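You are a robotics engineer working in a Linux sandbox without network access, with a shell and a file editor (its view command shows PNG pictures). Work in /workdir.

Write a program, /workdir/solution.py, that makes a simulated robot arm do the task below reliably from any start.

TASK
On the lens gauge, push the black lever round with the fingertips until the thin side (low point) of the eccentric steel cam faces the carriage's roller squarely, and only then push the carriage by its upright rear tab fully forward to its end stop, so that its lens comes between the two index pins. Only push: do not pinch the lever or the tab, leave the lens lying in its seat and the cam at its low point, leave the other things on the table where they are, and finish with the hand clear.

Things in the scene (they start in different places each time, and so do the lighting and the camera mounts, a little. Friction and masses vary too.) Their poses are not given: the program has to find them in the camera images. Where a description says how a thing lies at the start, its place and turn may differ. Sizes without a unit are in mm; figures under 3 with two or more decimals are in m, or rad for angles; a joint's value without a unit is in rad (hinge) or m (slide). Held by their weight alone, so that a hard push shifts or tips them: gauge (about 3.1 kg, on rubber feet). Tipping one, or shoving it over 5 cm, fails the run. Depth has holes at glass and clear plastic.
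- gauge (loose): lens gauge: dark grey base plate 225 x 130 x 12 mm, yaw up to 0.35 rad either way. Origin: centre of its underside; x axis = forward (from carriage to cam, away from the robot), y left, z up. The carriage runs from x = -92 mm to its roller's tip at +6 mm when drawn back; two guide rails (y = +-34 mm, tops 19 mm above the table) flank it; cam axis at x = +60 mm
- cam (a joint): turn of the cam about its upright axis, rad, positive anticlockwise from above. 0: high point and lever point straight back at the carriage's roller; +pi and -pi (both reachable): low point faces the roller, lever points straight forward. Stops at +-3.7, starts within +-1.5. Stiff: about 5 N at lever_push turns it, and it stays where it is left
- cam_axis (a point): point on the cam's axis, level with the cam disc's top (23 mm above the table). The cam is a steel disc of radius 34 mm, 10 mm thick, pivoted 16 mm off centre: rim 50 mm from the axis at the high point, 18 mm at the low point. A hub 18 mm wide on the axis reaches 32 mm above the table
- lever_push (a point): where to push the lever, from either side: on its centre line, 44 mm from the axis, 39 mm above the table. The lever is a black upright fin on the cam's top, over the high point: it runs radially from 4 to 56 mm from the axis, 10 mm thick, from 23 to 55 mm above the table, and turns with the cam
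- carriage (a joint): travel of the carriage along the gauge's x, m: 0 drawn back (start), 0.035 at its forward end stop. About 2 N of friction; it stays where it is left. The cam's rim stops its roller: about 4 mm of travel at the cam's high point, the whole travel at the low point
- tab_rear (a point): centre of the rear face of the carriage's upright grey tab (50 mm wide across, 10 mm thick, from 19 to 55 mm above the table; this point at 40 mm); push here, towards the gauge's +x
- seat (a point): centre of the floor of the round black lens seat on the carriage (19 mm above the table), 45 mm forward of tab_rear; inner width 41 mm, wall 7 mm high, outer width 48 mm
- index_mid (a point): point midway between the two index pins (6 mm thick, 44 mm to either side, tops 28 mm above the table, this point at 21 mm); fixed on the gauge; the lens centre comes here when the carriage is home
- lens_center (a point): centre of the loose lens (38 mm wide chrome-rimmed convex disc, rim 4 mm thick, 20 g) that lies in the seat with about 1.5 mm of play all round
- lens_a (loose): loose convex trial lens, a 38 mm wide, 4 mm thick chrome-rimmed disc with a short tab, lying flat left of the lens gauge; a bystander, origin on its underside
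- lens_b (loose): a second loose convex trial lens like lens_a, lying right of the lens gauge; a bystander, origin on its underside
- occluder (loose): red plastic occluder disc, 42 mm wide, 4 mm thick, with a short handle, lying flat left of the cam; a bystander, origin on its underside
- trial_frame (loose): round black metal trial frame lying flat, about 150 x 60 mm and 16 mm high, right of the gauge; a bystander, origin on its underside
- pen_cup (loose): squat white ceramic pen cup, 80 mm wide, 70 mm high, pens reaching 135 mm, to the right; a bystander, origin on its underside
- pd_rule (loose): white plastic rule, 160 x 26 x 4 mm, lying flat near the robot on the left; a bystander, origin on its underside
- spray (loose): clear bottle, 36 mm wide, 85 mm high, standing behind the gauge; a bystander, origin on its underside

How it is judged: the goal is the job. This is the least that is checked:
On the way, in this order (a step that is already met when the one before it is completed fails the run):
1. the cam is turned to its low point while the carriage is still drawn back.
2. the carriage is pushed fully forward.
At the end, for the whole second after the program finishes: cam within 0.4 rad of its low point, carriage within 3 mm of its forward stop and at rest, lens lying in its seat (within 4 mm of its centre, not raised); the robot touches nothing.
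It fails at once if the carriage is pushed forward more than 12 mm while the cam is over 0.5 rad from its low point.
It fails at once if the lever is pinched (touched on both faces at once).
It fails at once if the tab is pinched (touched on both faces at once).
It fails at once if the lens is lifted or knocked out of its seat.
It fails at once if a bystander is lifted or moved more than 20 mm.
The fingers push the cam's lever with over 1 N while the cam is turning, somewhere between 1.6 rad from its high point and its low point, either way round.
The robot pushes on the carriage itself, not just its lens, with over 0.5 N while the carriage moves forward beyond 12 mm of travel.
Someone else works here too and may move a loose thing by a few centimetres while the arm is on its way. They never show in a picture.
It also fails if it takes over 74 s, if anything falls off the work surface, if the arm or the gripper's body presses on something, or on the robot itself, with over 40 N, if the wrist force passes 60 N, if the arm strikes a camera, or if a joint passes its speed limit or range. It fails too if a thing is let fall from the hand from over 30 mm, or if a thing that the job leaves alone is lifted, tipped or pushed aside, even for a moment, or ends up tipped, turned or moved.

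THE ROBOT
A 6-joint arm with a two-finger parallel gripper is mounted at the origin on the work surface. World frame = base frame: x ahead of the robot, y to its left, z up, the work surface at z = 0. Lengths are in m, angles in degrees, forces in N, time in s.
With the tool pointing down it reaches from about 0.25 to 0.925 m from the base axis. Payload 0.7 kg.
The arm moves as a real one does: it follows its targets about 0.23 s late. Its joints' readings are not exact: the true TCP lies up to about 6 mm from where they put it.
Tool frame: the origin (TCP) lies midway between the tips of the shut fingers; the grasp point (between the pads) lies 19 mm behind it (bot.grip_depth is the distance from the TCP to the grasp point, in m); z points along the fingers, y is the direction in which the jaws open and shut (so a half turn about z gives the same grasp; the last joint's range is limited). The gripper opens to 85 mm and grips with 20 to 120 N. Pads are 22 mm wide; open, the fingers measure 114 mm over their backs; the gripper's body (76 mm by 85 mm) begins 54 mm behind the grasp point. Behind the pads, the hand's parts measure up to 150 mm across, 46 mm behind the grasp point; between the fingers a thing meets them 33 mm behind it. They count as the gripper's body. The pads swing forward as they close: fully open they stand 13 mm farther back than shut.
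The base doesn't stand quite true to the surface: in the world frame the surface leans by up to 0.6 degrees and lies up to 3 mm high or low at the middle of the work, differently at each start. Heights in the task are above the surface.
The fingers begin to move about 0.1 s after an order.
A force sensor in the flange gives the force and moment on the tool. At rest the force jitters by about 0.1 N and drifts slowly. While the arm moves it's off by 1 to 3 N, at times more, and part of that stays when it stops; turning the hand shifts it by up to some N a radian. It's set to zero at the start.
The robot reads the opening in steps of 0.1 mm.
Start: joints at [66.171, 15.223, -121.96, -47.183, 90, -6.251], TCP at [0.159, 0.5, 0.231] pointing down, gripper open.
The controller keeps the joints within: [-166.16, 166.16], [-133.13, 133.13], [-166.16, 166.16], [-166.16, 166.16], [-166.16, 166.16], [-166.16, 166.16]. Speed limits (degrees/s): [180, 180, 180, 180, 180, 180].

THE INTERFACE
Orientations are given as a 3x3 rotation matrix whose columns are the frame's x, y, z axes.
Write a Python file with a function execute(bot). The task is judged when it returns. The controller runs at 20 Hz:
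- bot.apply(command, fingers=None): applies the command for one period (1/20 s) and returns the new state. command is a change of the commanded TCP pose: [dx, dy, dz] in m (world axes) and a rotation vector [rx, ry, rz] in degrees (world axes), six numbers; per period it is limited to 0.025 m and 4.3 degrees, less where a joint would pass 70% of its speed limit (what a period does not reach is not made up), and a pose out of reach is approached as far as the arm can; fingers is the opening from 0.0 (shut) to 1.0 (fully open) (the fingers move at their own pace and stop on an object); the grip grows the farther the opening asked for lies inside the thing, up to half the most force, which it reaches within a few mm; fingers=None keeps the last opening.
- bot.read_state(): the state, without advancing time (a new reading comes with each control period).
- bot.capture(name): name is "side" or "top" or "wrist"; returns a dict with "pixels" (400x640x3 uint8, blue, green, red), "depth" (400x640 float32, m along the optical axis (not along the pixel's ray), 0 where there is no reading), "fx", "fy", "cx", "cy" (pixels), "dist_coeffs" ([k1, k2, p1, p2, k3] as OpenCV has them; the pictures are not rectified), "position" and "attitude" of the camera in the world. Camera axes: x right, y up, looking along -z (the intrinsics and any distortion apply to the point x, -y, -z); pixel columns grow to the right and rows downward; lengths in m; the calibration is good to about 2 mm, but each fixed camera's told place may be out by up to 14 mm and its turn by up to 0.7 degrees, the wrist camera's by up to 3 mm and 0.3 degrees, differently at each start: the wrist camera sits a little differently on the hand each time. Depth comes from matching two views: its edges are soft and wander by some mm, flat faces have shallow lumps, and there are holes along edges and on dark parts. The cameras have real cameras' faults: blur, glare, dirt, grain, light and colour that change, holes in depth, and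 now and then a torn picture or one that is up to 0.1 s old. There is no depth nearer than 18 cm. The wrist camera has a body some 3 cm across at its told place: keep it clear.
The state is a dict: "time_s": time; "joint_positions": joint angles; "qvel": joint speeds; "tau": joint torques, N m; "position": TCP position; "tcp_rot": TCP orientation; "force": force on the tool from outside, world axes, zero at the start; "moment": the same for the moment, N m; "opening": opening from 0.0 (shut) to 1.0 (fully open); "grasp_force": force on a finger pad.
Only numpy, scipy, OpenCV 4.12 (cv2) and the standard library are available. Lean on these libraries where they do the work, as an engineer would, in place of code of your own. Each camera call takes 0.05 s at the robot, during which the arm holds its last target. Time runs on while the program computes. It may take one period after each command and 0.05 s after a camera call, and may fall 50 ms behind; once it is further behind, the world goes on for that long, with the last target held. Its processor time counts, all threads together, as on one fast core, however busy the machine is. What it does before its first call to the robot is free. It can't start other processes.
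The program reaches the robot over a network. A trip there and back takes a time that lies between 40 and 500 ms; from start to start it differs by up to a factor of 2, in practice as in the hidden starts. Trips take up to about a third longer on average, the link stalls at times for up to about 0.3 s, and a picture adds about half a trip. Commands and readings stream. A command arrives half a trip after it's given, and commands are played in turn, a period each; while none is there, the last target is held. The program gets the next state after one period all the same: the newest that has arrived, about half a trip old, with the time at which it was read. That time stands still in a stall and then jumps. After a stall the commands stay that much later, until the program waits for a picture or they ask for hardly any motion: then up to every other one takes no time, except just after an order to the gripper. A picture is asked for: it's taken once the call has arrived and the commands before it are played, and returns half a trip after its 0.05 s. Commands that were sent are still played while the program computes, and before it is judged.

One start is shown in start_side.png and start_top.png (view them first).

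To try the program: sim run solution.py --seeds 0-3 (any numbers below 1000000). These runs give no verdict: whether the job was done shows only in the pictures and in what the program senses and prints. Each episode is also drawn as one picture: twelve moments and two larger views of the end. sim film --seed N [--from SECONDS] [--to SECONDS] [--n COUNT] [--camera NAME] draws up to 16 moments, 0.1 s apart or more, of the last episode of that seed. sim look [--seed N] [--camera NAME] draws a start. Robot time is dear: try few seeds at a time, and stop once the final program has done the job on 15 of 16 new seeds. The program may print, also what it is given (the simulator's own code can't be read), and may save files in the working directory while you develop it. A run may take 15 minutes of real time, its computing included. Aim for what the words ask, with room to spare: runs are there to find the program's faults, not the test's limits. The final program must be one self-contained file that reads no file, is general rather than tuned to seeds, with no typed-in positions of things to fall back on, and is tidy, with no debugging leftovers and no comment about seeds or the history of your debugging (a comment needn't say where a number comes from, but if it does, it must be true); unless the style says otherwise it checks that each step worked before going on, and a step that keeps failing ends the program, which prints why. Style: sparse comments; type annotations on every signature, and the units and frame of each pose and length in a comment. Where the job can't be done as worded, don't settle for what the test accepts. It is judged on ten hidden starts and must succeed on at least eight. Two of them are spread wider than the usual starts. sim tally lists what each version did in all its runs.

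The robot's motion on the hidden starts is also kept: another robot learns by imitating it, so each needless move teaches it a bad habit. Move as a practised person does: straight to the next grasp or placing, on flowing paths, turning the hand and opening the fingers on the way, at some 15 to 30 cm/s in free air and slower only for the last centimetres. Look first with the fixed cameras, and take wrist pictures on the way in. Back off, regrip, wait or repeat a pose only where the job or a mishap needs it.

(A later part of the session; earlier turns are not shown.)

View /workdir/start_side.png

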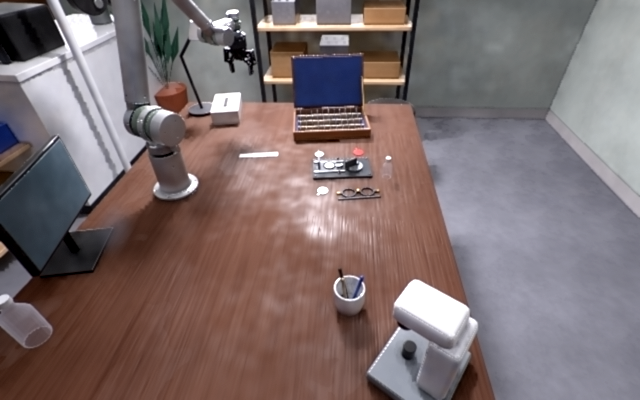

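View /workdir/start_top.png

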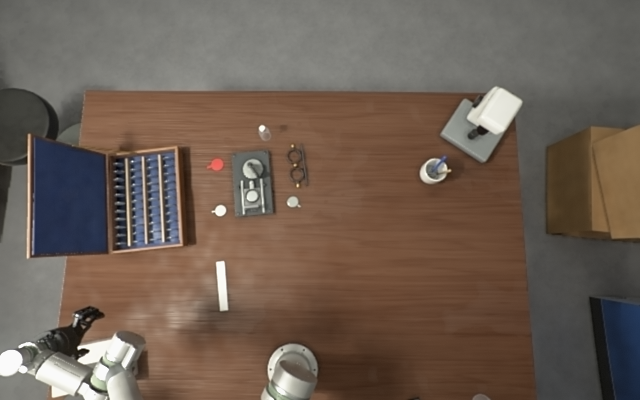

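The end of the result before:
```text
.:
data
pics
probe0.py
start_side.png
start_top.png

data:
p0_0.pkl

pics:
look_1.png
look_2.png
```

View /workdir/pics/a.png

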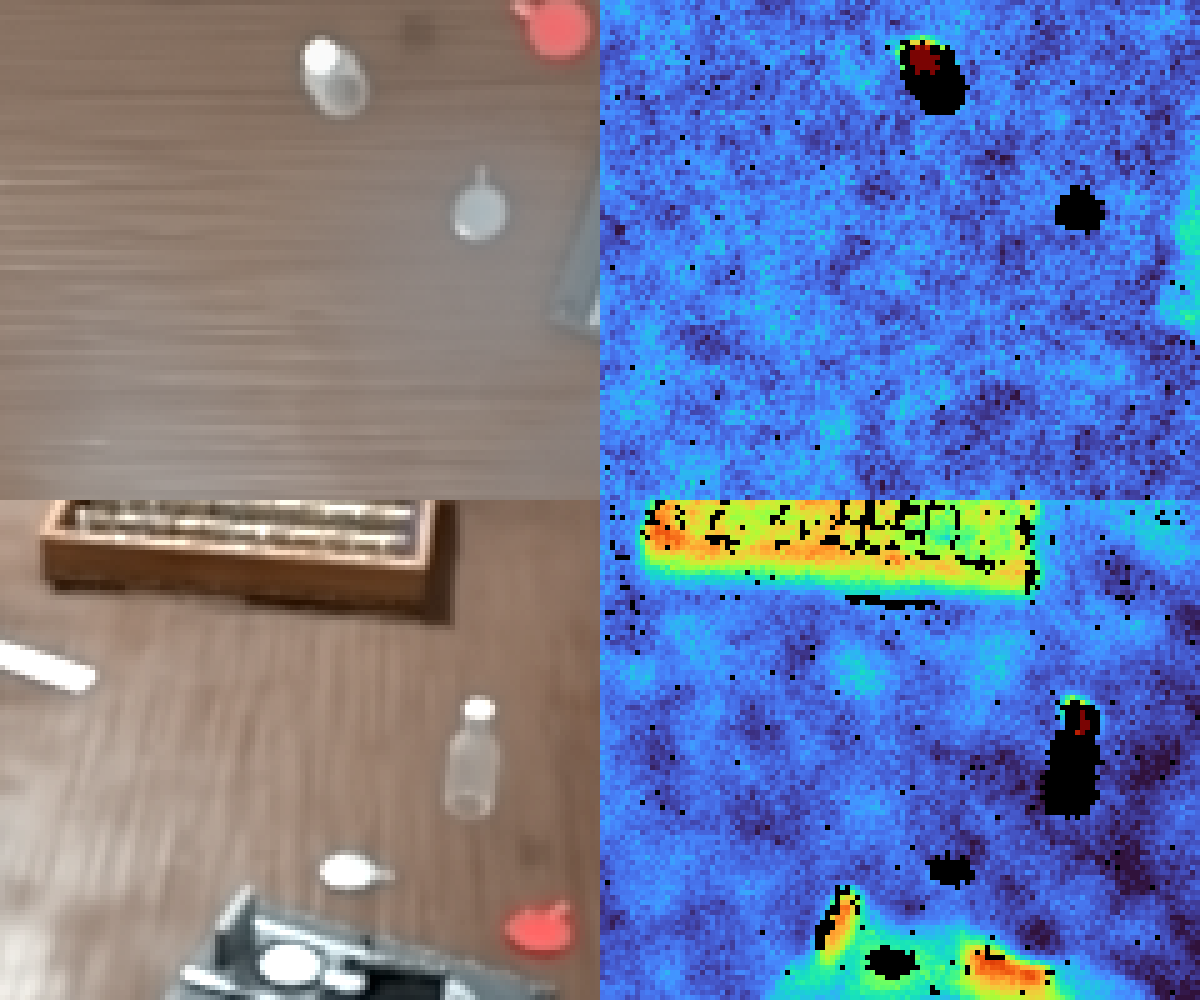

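```bash
cd /workdir; cat > base.py <<'E'
from __future__ import annotations
import cv2, numpy as np
from scipy.spatial.transform import Rotation
cv2.setNumThreads(1)
class View:
    def __init__(s, shot):
        s.pixels=shot["pixels"]; s.depth=shot["depth"]
        s.K=np.array([[shot["fx"],0,shot["cx"]],[0,shot["fy"],shot["cy"]],[0,0,1]])
        s.dist=np.asarray(shot["dist_coeffs"],float); s.origin=np.asarray(shot["position"],float)
        s.axes=np.asarray(shot["attitude"])*[1,-1,-1]
    def cloud(s,step=1):
        v,u=np.nonzero(s.depth[::step,::step]>0); v=v*step;u=u*step
        r=cv2.undistortPoints(np.c_[u,v].astype('f4')[:,None],s.K,s.dist)[:,0]
        return (np.c_[r,np.ones(len(r))]*s.depth[v,u][:,None])@s.axes.T+s.origin
def fit_table(P):
    P=P[::max(1,len(P)//4000)]
    A=np.c_[P[:,:2],np.ones(len(P))]; pl=np.array([0,0,np.median(P[abs(P[:,2])<.04,2])])
    for b in (.015,.008,.005,.005):
        k=abs(P[:,2]-A@pl)<b; pl=np.linalg.lstsq(A[k],P[k,2],rcond=None)[0]
    return pl
def coarse(views,dbg=None):
    cell=.005; lo=np.array([.2,-.6]); n=(160,240)
    S=np.zeros(n);C=np.zeros(n)
    for v in views:
        P=v.cloud(); ij=((P[:,:2]-lo)/cell+.5).astype(int); k=((ij>0)&(ij<n)).all(1)&(P[:,2]>-.05); P=P[k];ij=ij[k]
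        pl=fit_table(P); h=np.clip(P[:,2]-P[:,:2]@pl[:2]-pl[2],-.01,.05)
        np.add.at(S,tuple(ij.T),h); np.add.at(C,tuple(ij.T),1)
    H=(cv2.GaussianBlur(S,(0,0),.8)/(cv2.GaussianBlur(C,(0,0),.8)+1e-6)).astype('f4')*1000
    gx,gy=np.mgrid[-32:33,-32:33]*cell; best=(1e9,)
    for yaw in np.arange(-.6,.61,.06):
        x=np.cos(yaw)*gx+np.sin(yaw)*gy; y=np.cos(yaw)*gy-np.sin(yaw)*gx
        T=12.*((abs(x)<.1125)&(abs(y)<.065)); T[(x>-.092)&(x<0)&(abs(y)<.037)]=19; T[np.hypot(x-.05,y)<.034]=27; T[(abs(x+.087)<.005)&(abs(y)<.025)]=40
        T=cv2.GaussianBlur(T,(0,0),1).astype('f4'); M=((abs(x)<.135)&(abs(y)<.088)).astype('f4')
        c=(cv2.matchTemplate(H*H,M,cv2.TM_CCORR)-2*cv2.matchTemplate(H,T*M,cv2.TM_CCORR)+(T*T*M).sum())/M.sum()
        i=np.unravel_index(c.argmin(),c.shape)
        if c[i]<best[0]:
            c2=c.copy(); c2[max(0,i[0]-15):i[0]+15,max(0,i[1]-15):i[1]+15]=1e9
            best=(c[i],*(lo+(np.array(i)+32)*cell),yaw,c2.min())
    if dbg is not None: dbg.append(H)
    return best
def down(yaw):
    c,s=np.cos(yaw),np.sin(yaw); return np.array([[c,s,0],[s,-c,0],[0,0,-1.]])
E
cat base.py > probe1.py; cat >> probe1.py <<'E'
import pickle,os
def execute(bot):
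    s=bot.read_state(); cur=[s['position'].copy(),s['tcp_rot'].copy()]
    d={n:bot.capture(n) for n in('top','side')}; d['w']=[]
    b=coarse([View(d['top']),View(d['side'])]); print(b); d['g']=b[1:4]
    def go(x,y,z,yaw,T):
        c,sn=np.cos(b[3]),np.sin(b[3]); p=np.array([b[1]+c*x-sn*y,b[2]+sn*x+c*y,z]); R=down(yaw+b[3])
        dl=np.r_[p-cur[0],Rotation.from_matrix(R@cur[1].T).as_rotvec(degrees=True)]
        u=np.linspace(0,1,int(T*20)+1); u=3*u*u-2*u**3
        for w in np.diff(u): bot.apply(dl*w,0.)
        cur[:]=p,R
        for i in range(2):
            w=bot.capture('wrist'); st=bot.read_state(); d['w'].append((w,st))
            print(round(st['time_s'],2),((st['position']-p)*1e3).round(1),(st['tcp_rot'].T@(w['position']-st['position'])*1e3).round(1),st['force'].round(1))
            if i==0:
                for _ in range(5): bot.apply(np.zeros(6))
    go(0,0,.15,0,2.6); go(.016,.02,.08,-1.,1.2); go(-.115,0,.07,0,1.2)
    pickle.dump(d,open(f'/workdir/data/p1_{len(os.listdir("/workdir/data"))}.pkl','wb'))
E
python3 -c "
from base import *
import pickle,time
d=pickle.load(open('data/p0_0.pkl','rb'));t=time.time();print(coarse([View(d['top']),View(d['side'])]),time.time()-t,coarse([View(d['top'])]),coarse([View(d['side'])]))"
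sim run probe1.py --seeds 0-2; python3 -c "
import pickle,glob,cv2,numpy as np
R=[np.hstack([w['pixels'] for w,s in pickle.load(open(f,'rb'))['w'][1::2]]) for f in sorted(glob.glob('data/p1*'))]
cv2.imwrite('pics/a.png',np.vstack(R))"
```

View /workdir/pics/a.png

```text
(np.float32(10.593372), np.float64(0.65), np.float64(-0.13499999999999995), np.float64(-0.3600000000000002), np.float32(90.35215)) 0.13702034950256348 (np.float32(11.774724), np.float64(0.655), np.float64(-0.13499999999999995), np.float64(-0.3600000000000002), np.float32(89.00621)) (np.float32(28.291376), np.float64(0.635), np.float64(-0.12499999999999994), np.float64(-0.3600000000000002), np.float32(108.3837))
seed 0: ran (8.76 s, 0.07 s of it while the program computed)
  peaks (forces smoothed over 0.04 s; joint_speed as a share of its limit): {'wrist_N': 0.82, 'joint_speed': 0.38}
  printed:
    (np.float32(10.593372), np.float64(0.65), np.float64(-0.13499999999999995), np.float64(-0.3600000000000002), np.float32(90.35215))
    3.26 [-7.8  8.4  4.3] [  74.7   -3.8 -143.8] [ 6.2 -8.7  0.1]
    3.73 [-0.1  0.8  0.8] [  83.3    3.6 -142.6] [ 5.  -8.7 -0.3]
    5.12 [-3.1 -5.3  3.1] [  84.1    0.7 -146.3] [  0.5 -14.3  -0.5]
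    5.58 [-0.2 -0.5  0.6] [  84.4    4.1 -142.4] [  0.9 -14.5  -0.3]
    6.98 [ 9.4  2.6 -1.6] [  90.3    6.6 -142.9] [ 5.5 -9.1 -0.1]
    7.42 [0.8 0.7 0.1] [  83.9    3.  -141.9] [ 5.8 -9.  -0.4]
seed 1: ran (8.68 s, 0.07 s of it while the program computed)
  peaks (forces smoothed over 0.04 s; joint_speed as a share of its limit): {'wrist_N': 0.71, 'joint_speed': 0.4}
  printed:
    (np.float32(13.861372), np.float64(0.6000000000000001), np.float64(0.06500000000000006), np.float64(0.29999999999999916), np.float32(103.40357))
    3.18 [-6.7  6.4  2.7] [  80.2   -3.3 -144.2] [-4.3 -0.6 -0.1]
    3.63 [-0.1  0.6  0.7] [  83.5    3.5 -142.5] [-4.3  0.  -0.1]
    5.03 [-0.9 -5.6  3.1] [  84.4    0.5 -146.6] [-7.7  2.6  0.5]
    5.47 [ 0.1 -0.5  0.6] [  84.2    4.3 -142.4] [-8.   2.6  0.3]
    6.91 [ 7.3  6.4 -1.6] [  91.1    7.  -143. ] [-5.  -0.6 -0.3]
    7.33 [0.7 1.  0.1] [  84.1    3.3 -142. ] [-4.6 -0.4 -0. ]
seed 2: ran (9.22 s, 0.07 s of it while the program computed)
  peaks (forces smoothed over 0.04 s; joint_speed as a share of its limit): {'wrist_N': 0.71, 'joint_speed': 0.37}
  printed:
    (np.float32(11.262691), np.float64(0.535), np.float64(0.03500000000000003), np.float64(-0.3600000000000002), np.float32(103.88342))
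    3.38 [-4.7  5.8  2.2] [  76.3   -2.3 -144.5] [-2.2 -1.2  0.1]
    3.87 [-0.   0.6  0.6] [  83.4    3.6 -142.5] [-2.6 -0.9  0.6]
    5.42 [-1.4 -4.6  2.3] [  84.1    0.5 -146.7] [-3.6  1.   0.2]
    5.9 [ 0.1 -0.1  0.6] [  84.1    3.8 -142.4] [-3.6  0.3  0.4]
    7.36 [ 8.3 -0.9 -0.4] [  90.3    6.7 -142.3] [-2.6 -0.3  0.2]
    7.86 [ 0.3  0.1 -0.1] [  83.8    3.7 -141.9] [-2.5 -1.1 -0.1]
seed 0 drawn, picture: /workdir/pics/film_4_0.png
seed 1 drawn, picture: /workdir/pics/film_4_1.png
seed 2 drawn, picture: /workdir/pics/film_4_2.png
3 run
```

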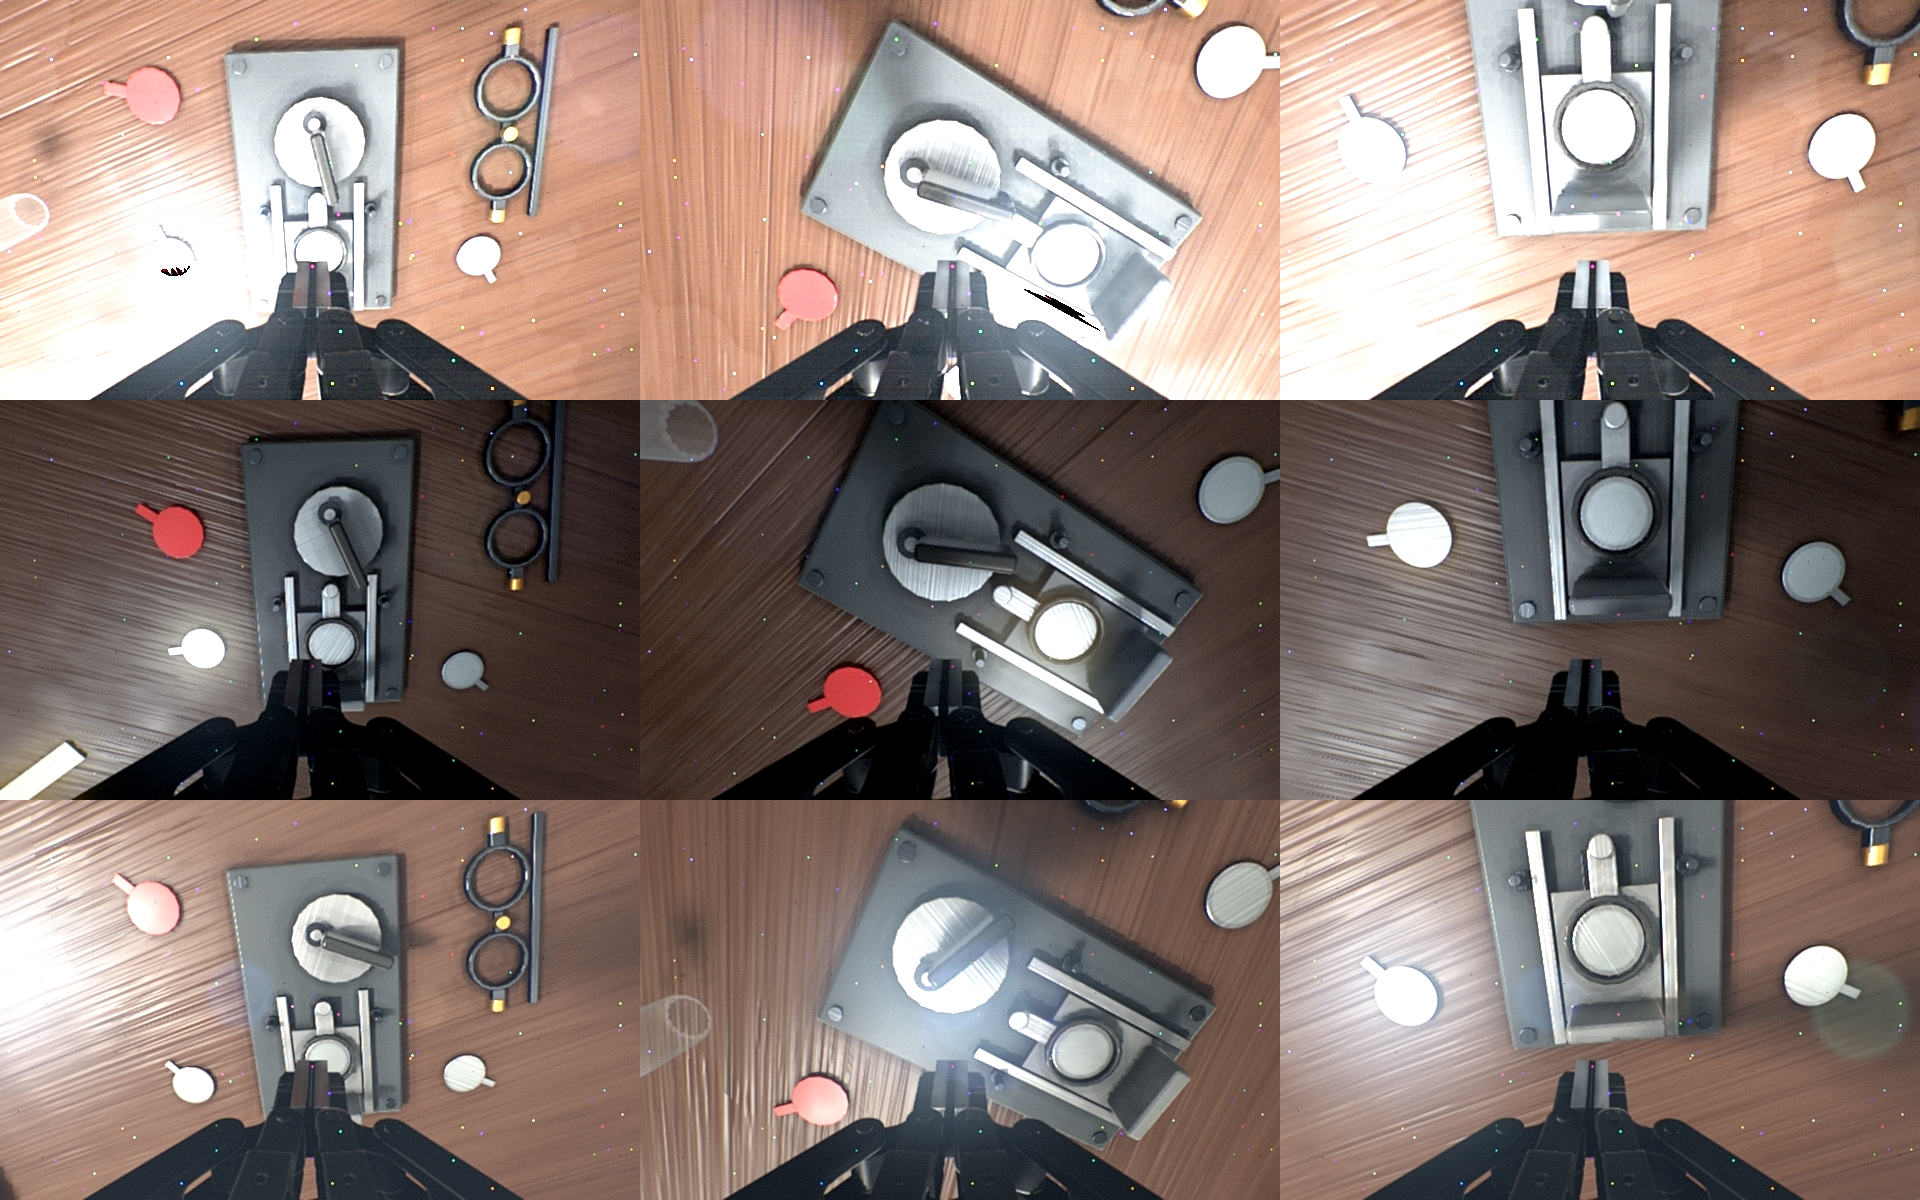

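```bash
cd /workdir; cat > o.py <<'E'
from base import *
import pickle,glob
def proj(v,P):
    q=(P.reshape(-1,3)-v.origin)@v.axes; p=q[:,:2]/q[:,2:]; r=(p*p).sum(1,keepdims=True)
    return (p*(1+v.dist[0]*r+v.dist[1]*r*r)*[v.K[0,0],v.K[1,1]]+v.K[:2,2]).reshape(*P.shape[:-1],2)
rows=[];tips=[];orth=[]
for f in sorted(glob.glob('data/p1*')):
    d=pickle.load(open(f,'rb'));r=[]
    for w,s in d['w'][1::2]:
        v=View(w);P=v.cloud();pl=fit_table(P[P[:,2]<.04]);g=d['g'];print(pl.round(4),(pl@[g[0],g[1],1]).round(4))
        h=np.zeros((400,640));h[v.depth>0]=P[:,2]-P[:,:2]@pl[:2]-pl[2]
        hm=cv2.applyColorMap(np.clip((h+.005)/.065*255,0,255).astype('u1'),cv2.COLORMAP_TURBO);hm[v.depth==0]=0;r.append(hm)
        im=cv2.resize(v.pixels[240:320,260:366],None,fx=6,fy=6,interpolation=cv2.INTER_CUBIC)
        for p in proj(v,s['position']+np.array([[.011,0,0],[.011,0,-.0375]])@s['tcp_rot'].T): cv2.circle(im,tuple(((p-[260,240]+.5)*6).astype(int)),4,(0,255,0),-1)
        tips.append(im)
    rows.append(np.hstack(r))
cv2.imwrite('pics/a.png',np.vstack(rows)); cv2.imwrite('pics/b.png',np.vstack([np.hstack(tips[i:i+3]) for i in(0,3,6)]))
E
python3 o.py
```

View /workdir/pics/a.png

View /workdir/pics/b.png

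```text
[-0.0108  0.0104  0.008 ] -0.0004
[-0.0086  0.0095  0.0064] -0.0005
[-0.0112  0.0104  0.0072] -0.0015
[-0.0208 -0.0024  0.008 ] -0.0047
[-0.0203 -0.0016  0.0077] -0.0045
[-0.0207 -0.0016  0.007 ] -0.0055
[-0.0106  0.0029  0.0003] -0.0053
[-0.013   0.0059  0.0021] -0.0047
[-0.0107  0.0016  0.0001] -0.0055
```

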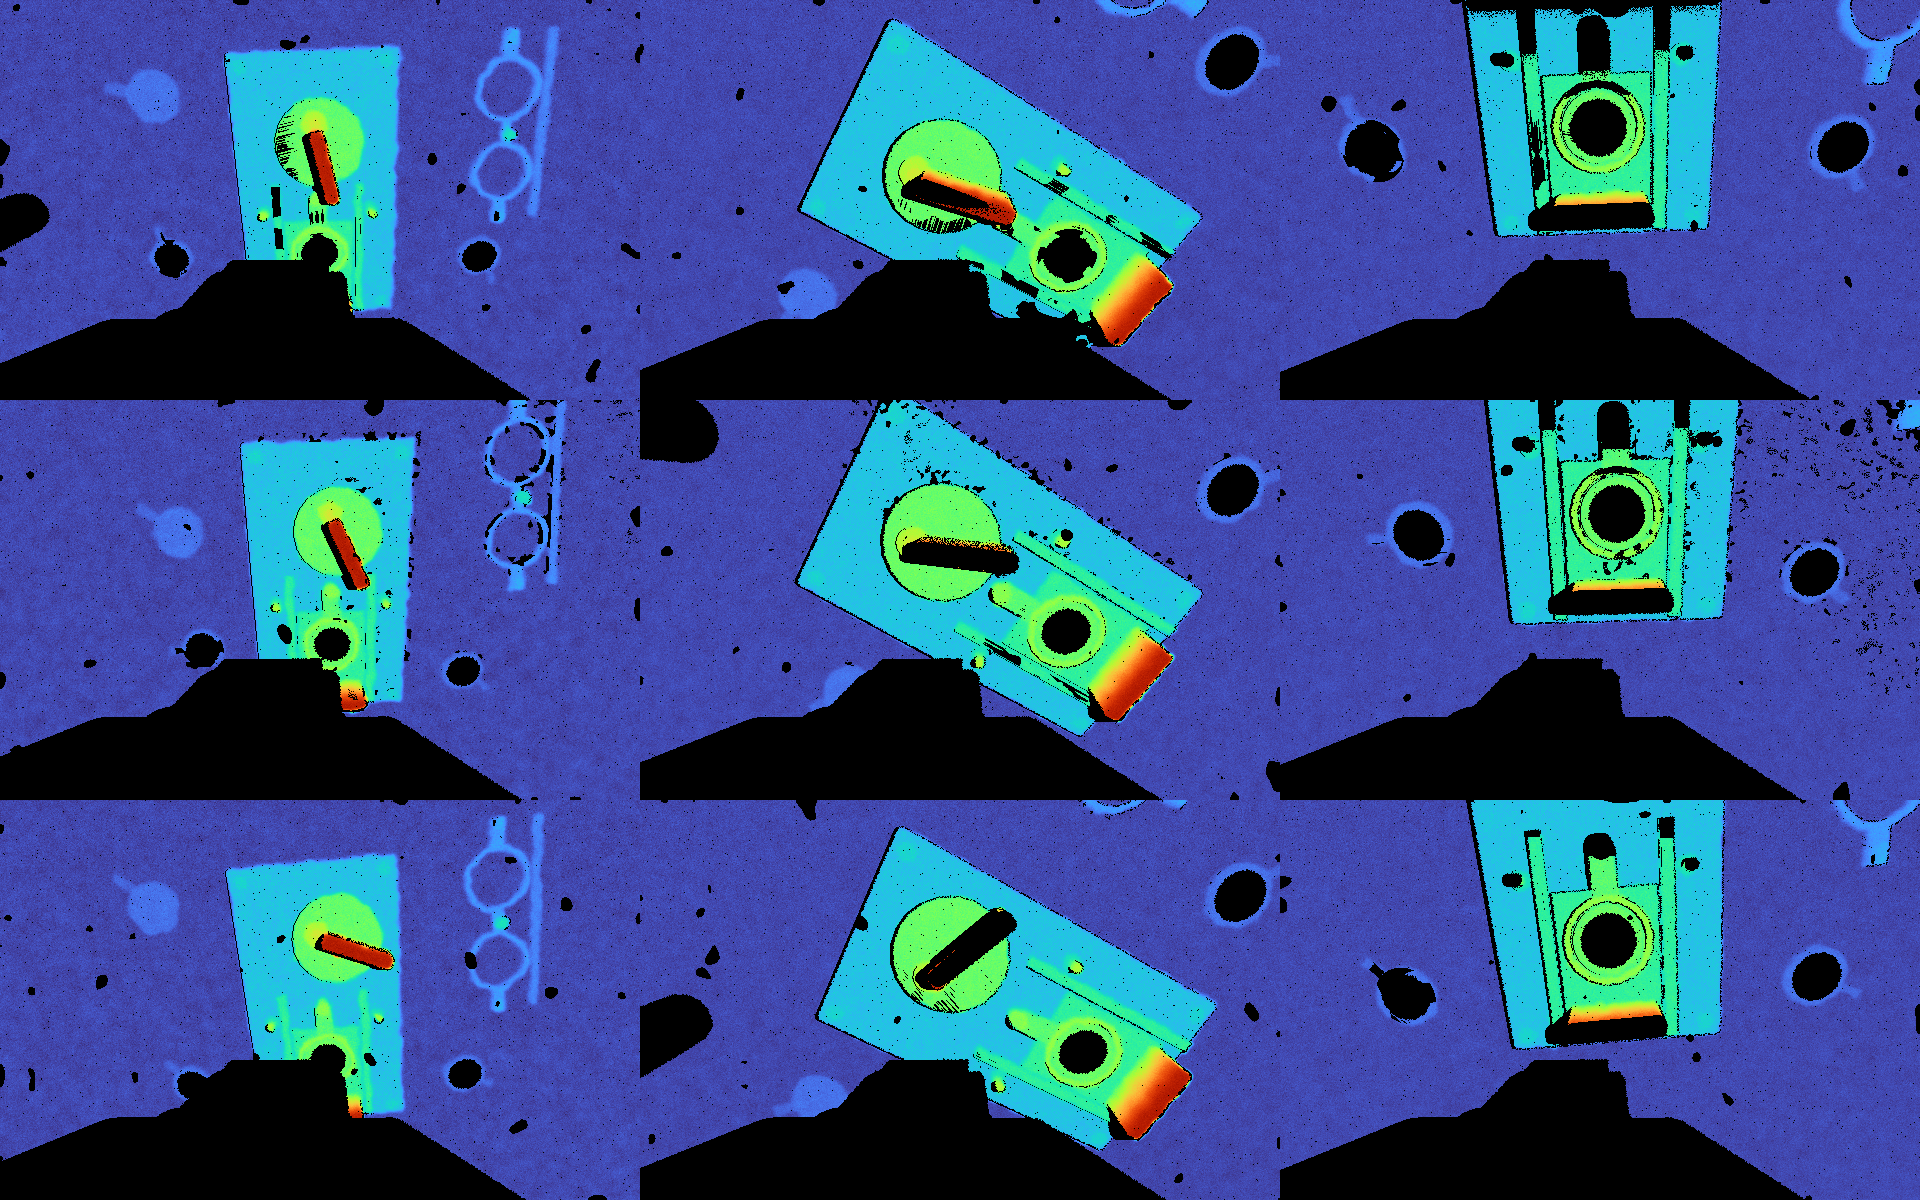

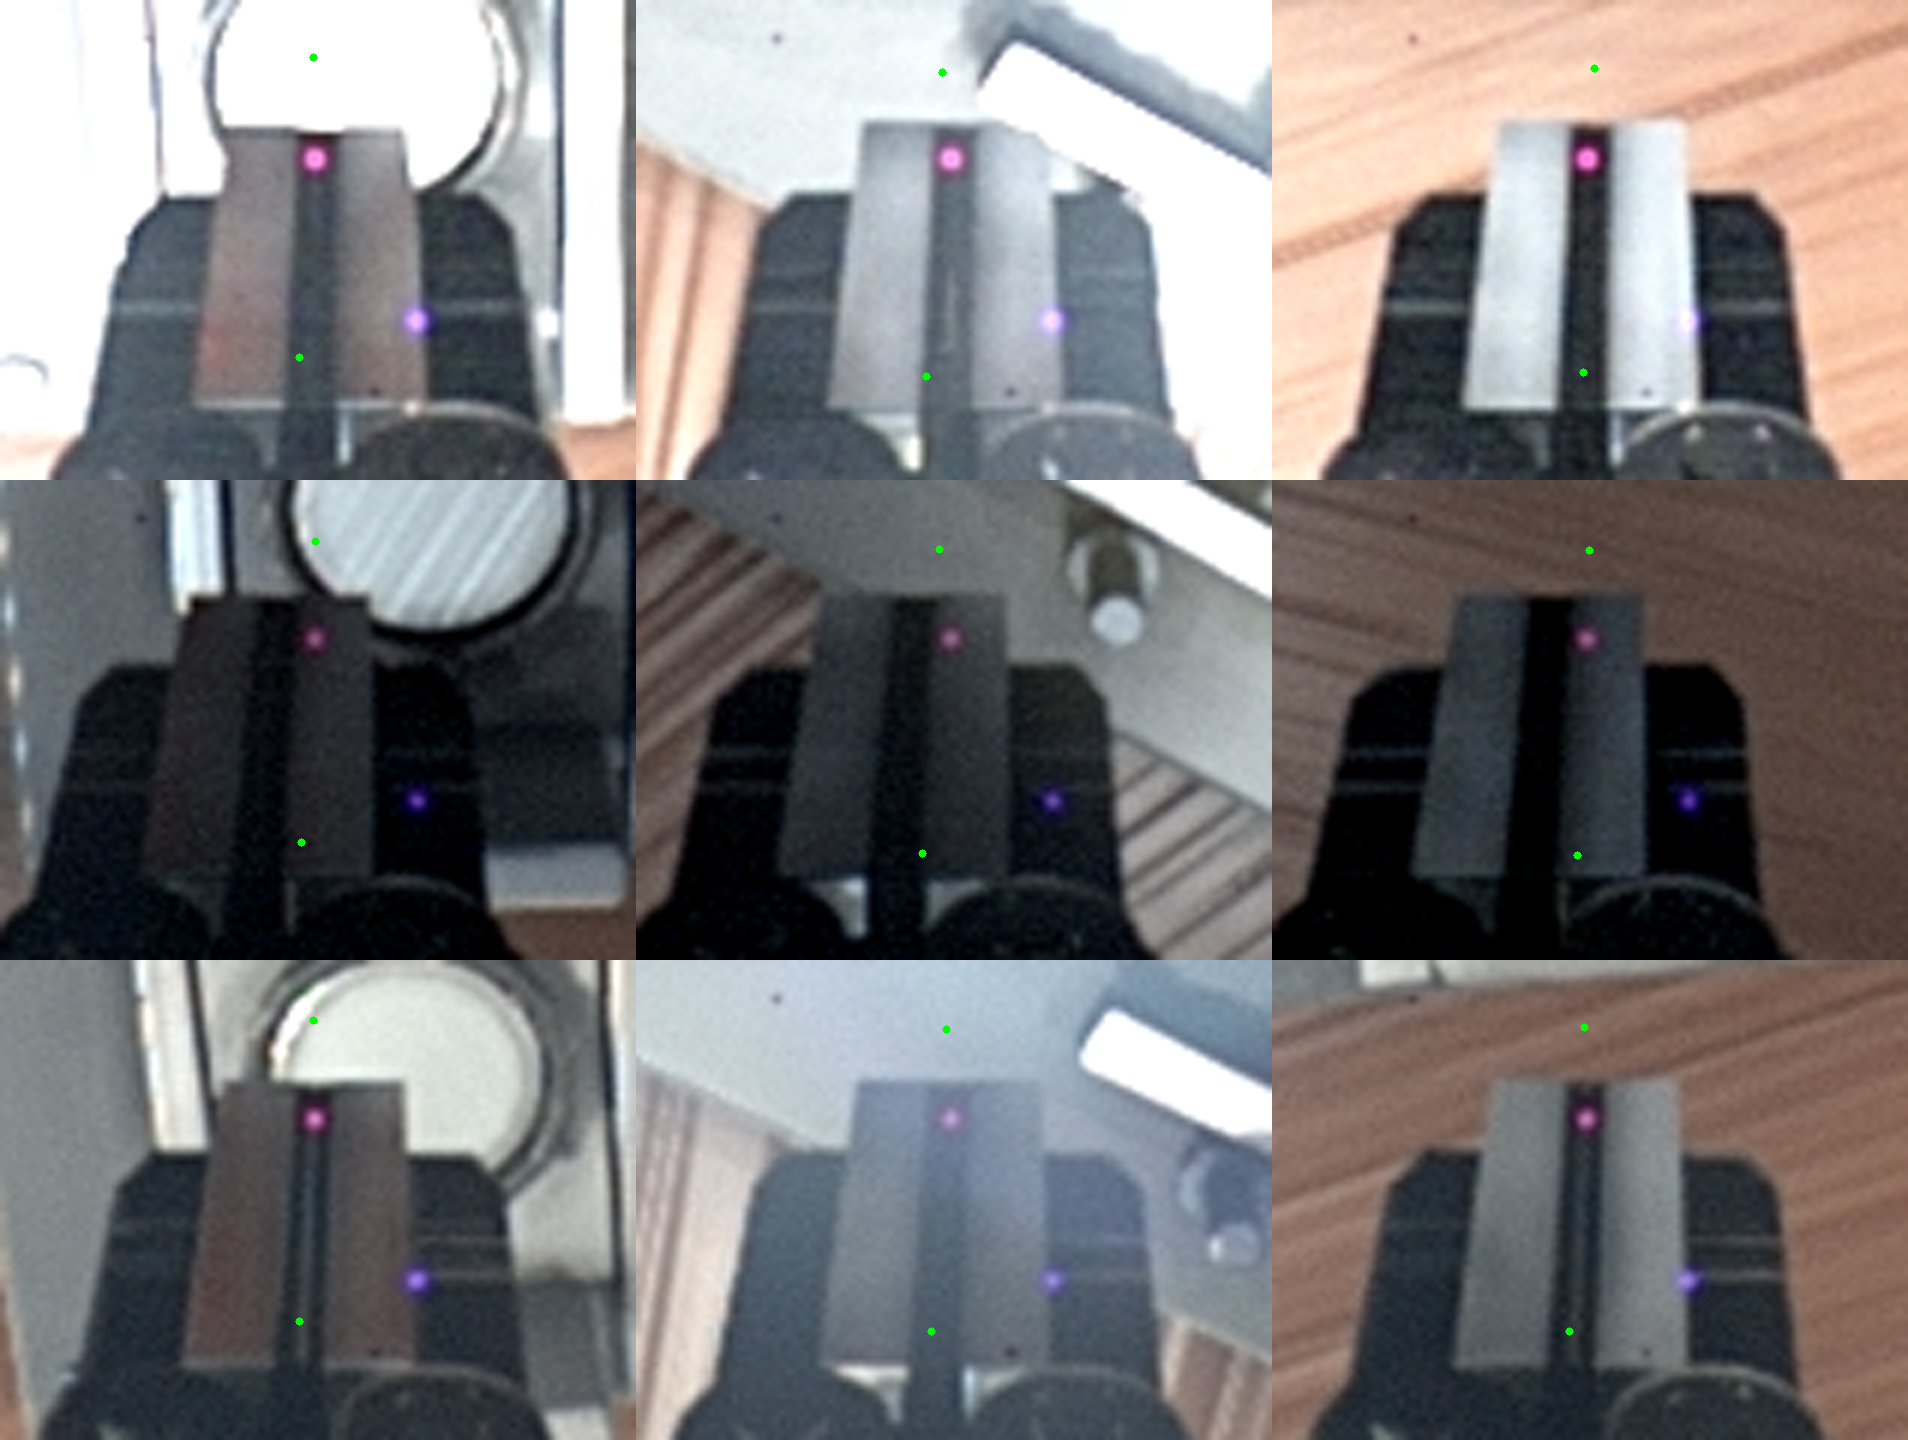

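```bash
cd /workdir; cat > vis.py <<'E'
"""Turn the lens gauge's cam to its low point, then push its carriage home, with shut fingertips.

Lengths are in m and angles in rad unless noted. Frames: "world" is the robot's base frame;
"gauge" has its origin under the middle of the base plate, x towards the cam and z up.
"""
from __future__ import annotations

from dataclasses import dataclass, replace
from typing import Any

import cv2
import numpy as np
from scipy.interpolate import BSpline
from scipy.ndimage import gaussian_filter1d
from scipy.optimize import least_squares
from scipy.spatial.transform import Rotation

Array = np.ndarray

# Gauge geometry: m, gauge frame.
PLATE_HALF = (0.1125, 0.065)
CAM_AXIS_X = 0.060
CAM_OFFSET = 0.016
LEVER_HALF_THICKNESS = 0.005
TAB_REAR_X = -0.092
FULL_TRAVEL = 0.035

CELL = 0.005  # m, side of a height map cell


class Failure(Exception):
    """A step did not work."""


def turned(xy: Array, angle: float) -> Array:
    """Points (..., 2) turned anticlockwise by angle (rad); unit and frame are kept."""
    c, s = np.cos(angle), np.sin(angle)
    return xy @ np.array([[c, s], [-s, c]])


@dataclass(frozen=True)
class Gauge:
    xy: Array  # m, world
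    yaw: float  # rad, world
    table: Array  # z = table . (x, y, 1); m, world
    cam: float = 0.0  # rad from the high point
    travel: float = 0.0  # m along gauge x

    def to_world(self, poses: Array) -> Array:
        """Hand poses (..., 4) as x, y, z (m) and yaw (rad), from the gauge to the world frame."""
        poses = np.array(poses, float)
        poses[..., :2] = turned(poses[..., :2], self.yaw) + self.xy
        poses[..., 2] += poses[..., :2] @ self.table[:2] + self.table[2]
        poses[..., 3] += self.yaw
        return poses

    def to_local(self, points: Array) -> Array:
        """Points (..., 3) in m, from the world to the gauge frame."""
        points = np.array(points, float)
        points[..., 2] -= points[..., :2] @ self.table[:2] + self.table[2]
        points[..., :2] = turned(points[..., :2] - self.xy, -self.yaw)
        return points

    def distance(self, points: Array) -> Array:
        """Signed distance (m) of points (m, world) from the gauge and the table under it."""
        x, y, z = self.to_local(points).T
        nearest = z
        for outline, top in gauge_parts(x, y, self.cam, self.travel):
            nearest = np.minimum(nearest, np.maximum(outline, z - top))
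        return nearest


def gauge_parts(x: Array, y: Array, cam: float, travel: float) -> list[tuple[Array, float]]:
    """The gauge as upright prisms: (signed distance of x, y from the outline, top); m, gauge frame."""
    def box(u: Array, v: Array, half_u: float, half_v: float) -> Array:
        return np.maximum(np.abs(u) - half_u, np.abs(v) - half_v)

    def disc(u: Array, v: Array, radius: float) -> Array:
        return np.sqrt(u * u + v * v) - radius

    along = -(x - CAM_AXIS_X) * np.cos(cam) - y * np.sin(cam)
    across = (x - CAM_AXIS_X) * np.sin(cam) - y * np.cos(cam)
    from_tab = x - TAB_REAR_X - travel
    return [
        (box(x, y, *PLATE_HALF), 0.012),
        (box(x + 0.045, np.abs(y) - 0.034, 0.055, 0.003), 0.019),  # rails
        (disc(along - CAM_OFFSET, across, 0.034), 0.023),  # cam
        (disc(along, across, 0.009), 0.032),  # hub
        (box(along - 0.030, across, 0.026, LEVER_HALF_THICKNESS), 0.055),  # lever
        (box(from_tab - 0.036, y, 0.036, 0.028), 0.019),  # carriage
        (box(from_tab - 0.084, y, 0.013, 0.007), 0.022),  # roller arm
        (disc(from_tab - 0.045, y, 0.024), 0.025),  # seat and lens
        (box(from_tab - 0.005, y, 0.005, 0.025), 0.055),  # tab
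    ]


def point_cloud(shot: dict[str, Any], stride: int) -> Array:
    """The depth picture as points (n, 3); m, world."""
    rows, cols = (stride * index for index in np.nonzero(shot["depth"][::stride, ::stride] > 0))
    if len(rows) < 1000:
        raise Failure("the picture has no depth")
    matrix = np.array([[shot["fx"], 0, shot["cx"]], [0, shot["fy"], shot["cy"]], [0, 0, 1]])
    pixels = np.c_[cols, rows].astype(np.float32)[:, None]
    rays = cv2.undistortPoints(pixels, matrix, np.asarray(shot["dist_coeffs"], float))[:, 0]
    points = np.c_[rays[:, 0], -rays[:, 1], -np.ones(len(rays))] * shot["depth"][rows, cols, None]
    return points @ np.asarray(shot["attitude"]).T + shot["position"]


def fit_table(points: Array) -> Array:
    """Plane z = plane . (x, y, 1) of the table under points; m, world."""
    points = points[np.abs(points[:, 2]) < 0.04]
    if len(points) < 500:
        raise Failure("the table is not in the picture")
    points = points[::max(1, len(points) // 3000)]
    basis = np.c_[points[:, :2], np.ones(len(points))]
    plane = np.array([0, 0, np.percentile(points[:, 2], 35)])
    for band in (0.007, 0.006, 0.004, 0.003):  # m
        near = np.abs(points[:, 2] - basis @ plane) < band
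        plane = np.linalg.lstsq(basis[near], points[near, 2], rcond=None)[0]
    return plane


def match_plate(points: Array, low: Array, high: Array, yaws: Array) -> Gauge:
    """Best height map match of the gauge within the corners low, high (m, world) over yaws (rad)."""
    points = points[((points[:, :2] > low) & (points[:, :2] < high)).all(axis=1)]
    table = fit_table(points)
    heights = np.clip(points[:, 2] - points[:, :2] @ table[:2] - table[2], -0.01, 0.03)
    shape = tuple(np.rint((high - low) / CELL).astype(int) + 1)
    cells = np.ravel_multi_index(np.rint((points[:, :2] - low) / CELL).astype(int).T, shape)
    count = np.bincount(cells, minlength=np.prod(shape)).reshape(shape)
    total = np.bincount(cells, heights, np.prod(shape)).reshape(shape)
    seen, height = count > 0, total / np.maximum(count, 1)

    def correlate(image: Array, kernel: Array) -> Array:
        return cv2.filter2D(np.float32(image), -1, np.float32(kernel), borderType=cv2.BORDER_CONSTANT)

    grid = np.moveaxis(np.mgrid[-32:33, -32:33], 0, -1) * CELL
    matches = []
    for yaw in yaws:
        x, y = np.moveaxis(turned(grid, -yaw), -1, 0)
        parts = gauge_parts(x, y, 0.0, 0.0)
        model = np.max([(outline < 0) * min(top, 0.023) for outline, top in parts], axis=0)
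        window = parts[0][0] < 0.02
        # Height that the model explains, less the squared error.
        error = correlate(height ** 2, window) - 2 * correlate(height, model)
        score = -error - 0.5 * correlate(seen, model ** 2)
        best = np.unravel_index(score.argmax(), shape)
        matches.append((score[best], Gauge(low + np.array(best) * CELL, yaw, table)))
    return max(matches, key=lambda match: match[0])[1]


def fit_gauge(points: Array, guess: Gauge, noise: float) -> tuple[Gauge, float]:
    """Fit pose, cam and carriage to points (m, world) with the given noise (m).

    Also returns the share of the raised points that the fit explains."""
    local = guess.to_local(points)
    near = (np.abs(local[:, :2]) < np.add(PLATE_HALF, 0.012)).all(axis=1) & (local[:, 2] < 0.07)
    chosen = np.random.default_rng(0).permutation(np.flatnonzero(near))[:7000]
    points, local = points[chosen], local[chosen]
    raised = local[:, 2] > 0.007
    if raised.sum() < 300:
        raise Failure("the gauge is not in the picture")

    def misfit(gauge: Gauge, sample: Array) -> float:
        return float(np.minimum(np.abs(gauge.distance(sample)), 0.015).sum())

    def unpack(values: Array) -> Gauge:
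        return Gauge(values[:2], values[2], guess.table, values[3], values[4])

    front, rear = points[local[:, 0] > 0.005][:1200], points[local[:, 0] < 0.005][:1200]
    guess = min((replace(guess, cam=cam) for cam in np.arange(-np.pi, np.pi, np.pi / 16)),
                key=lambda gauge: misfit(gauge, front))
    guess = min((replace(guess, travel=travel) for travel in np.linspace(0, FULL_TRAVEL, 8)),
                key=lambda gauge: misfit(gauge, rear))
    fit = least_squares(lambda values: unpack(values).distance(points),
                        np.r_[guess.xy, guess.yaw, guess.cam, guess.travel], loss="soft_l1",
                        f_scale=noise, x_scale=[1, 1, 12, 30, 1], ftol=1e-4, max_nfev=15)
    return unpack(fit.x), float(np.mean(np.abs(fit.fun[raised]) < 2 * noise))
E
cat > t.py <<'E'
from vis import *
import pickle,glob,time
cv2.setNumThreads(1)
S=np.zeros((500,320));C=S.copy()
def pr(n,g,q,t): print(n,(g.xy*1e3).round(1),'yaw %.3f cam %.3f tr %.1f q %.3f t %.3f'%(g.yaw,g.cam,g.travel*1e3,q,time.process_time()-t))
for f in sorted(glob.glob('data/p1*')):
    d=pickle.load(open(f,'rb'))
    for n in('side','top'):
        t=time.process_time();P=point_cloud(d[n],1);g=match_plate(P,np.array([.25,-.55]),np.array([1,.55]),np.arange(-.6,.61,.15));g0,q=fit_gauge(P,g,.003);pr(n,g0,q,t)
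    for w,s in d['w']:
        t=time.process_time();P=point_cloud(w,2);g=match_plate(P,g0.xy-.2,g0.xy+.2,g0.yaw+np.arange(-.3,.31,.1));g,q=fit_gauge(P,g,.001);pr('  w',g,q,t)
        L=g.to_local(point_cloud(w,1));ij=np.floor(L[:,:2]*2000+[250,160]).astype(int);k=((ij>=0)&(ij<S.shape)).all(1)
        np.add.at(S,tuple(ij[k].T),L[k,2]);np.add.at(C,tuple(ij[k].T),1)
H=S/np.maximum(C,1)
im=cv2.resize(cv2.applyColorMap(np.clip(H.T/.04*255,0,255).astype('u1'),cv2.COLORMAP_TURBO),None,fx=3,fy=3)
x,y=np.meshgrid((np.arange(1500)+.5)/6000-.125,(np.arange(960)+.5)/6000-.08)
for o,t in gauge_parts(x,y,0,0): im[abs(o)<.0001]=0
cv2.imwrite('pics/a.png',im)
print((H[::10,158:162].mean(1)*1e3).round())
E
OPENBLAS_NUM_THREADS=1 python3 t.py
```

View /workdir/pics/a.png

```text
side [ 640.4 -129.5] yaw -0.341 cam 0.200 tr 1.8 q 0.952 t 0.103
top [ 655.6 -135.8] yaw -0.321 cam 0.198 tr -2.8 q 0.969 t 0.098
  w [ 640.  -131.9] yaw -0.327 cam 0.233 tr 0.5 q 0.956 t 0.050
  w [ 640.  -131.8] yaw -0.327 cam 0.216 tr 0.2 q 0.960 t 0.044
  w [ 641.6 -130.7] yaw -0.326 cam 0.219 tr 0.8 q 0.972 t 0.041
  w [ 641.5 -130.7] yaw -0.328 cam 0.216 tr 1.2 q 0.964 t 0.045
  w [ 636.6 -130.1] yaw -0.329 cam -3.142 tr 4.9 q 0.954 t 0.045
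  w [ 637.2 -130.6] yaw -0.333 cam -3.142 tr 4.3 q 0.947 t 0.046
side [608.8  46.8] yaw 0.336 cam 0.358 tr -1.0 q 0.912 t 0.082
top [598.4  70.4] yaw 0.336 cam 0.502 tr -0.5 q 0.960 t 0.096
  w [600.8  53.1] yaw 0.324 cam 0.442 tr -0.4 q 0.950 t 0.044
  w [600.4  53.2] yaw 0.327 cam 0.444 tr 0.5 q 0.952 t 0.044
  w [602.4  54.3] yaw 0.325 cam 0.449 tr 1.4 q 0.960 t 0.040
  w [603.1  54.6] yaw 0.328 cam 0.438 tr 1.2 q 0.954 t 0.042
  w [598.6  54.4] yaw 0.332 cam 0.781 tr 2.8 q 0.951 t 0.044
  w [597.3  54.1] yaw 0.334 cam -3.142 tr 3.7 q 0.952 t 0.048
side [533.4  40.9] yaw -0.293 cam 1.120 tr 0.0 q 0.952 t 0.087
top [537.5  37.9] yaw -0.314 cam 1.201 tr 0.5 q 0.928 t 0.098
  w [516.   35.9] yaw -0.279 cam 1.194 tr -0.8 q 0.953 t 0.045
  w [515.9  36.2] yaw -0.277 cam 1.185 tr -0.8 q 0.955 t 0.045
  w [517.9  38.6] yaw -0.278 cam 1.210 tr 0.1 q 0.962 t 0.046
  w [517.7  38.8] yaw -0.277 cam 1.206 tr 0.7 q 0.958 t 0.044
  w [515.6  37.7] yaw -0.276 cam 1.273 tr 1.8 q 0.952 t 0.046
  w [513.7  38.1] yaw -0.276 cam 1.421 tr 3.3 q 0.953 t 0.045
[ 0. -0.  0.  0. 15. 21. 24. 26. 55. 36. 20. 22. 23. 23.  0.  0.  0.  0.
  0. 23. 24. 23. 22. 22. 23. 25. 23. 12. 15. 16. 20. 23. 23. 30. 34. 54.
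 54. 32. 30. 25. 23. 19. 13. 12. 12. 12. 12. 12.  1.  0.]
```

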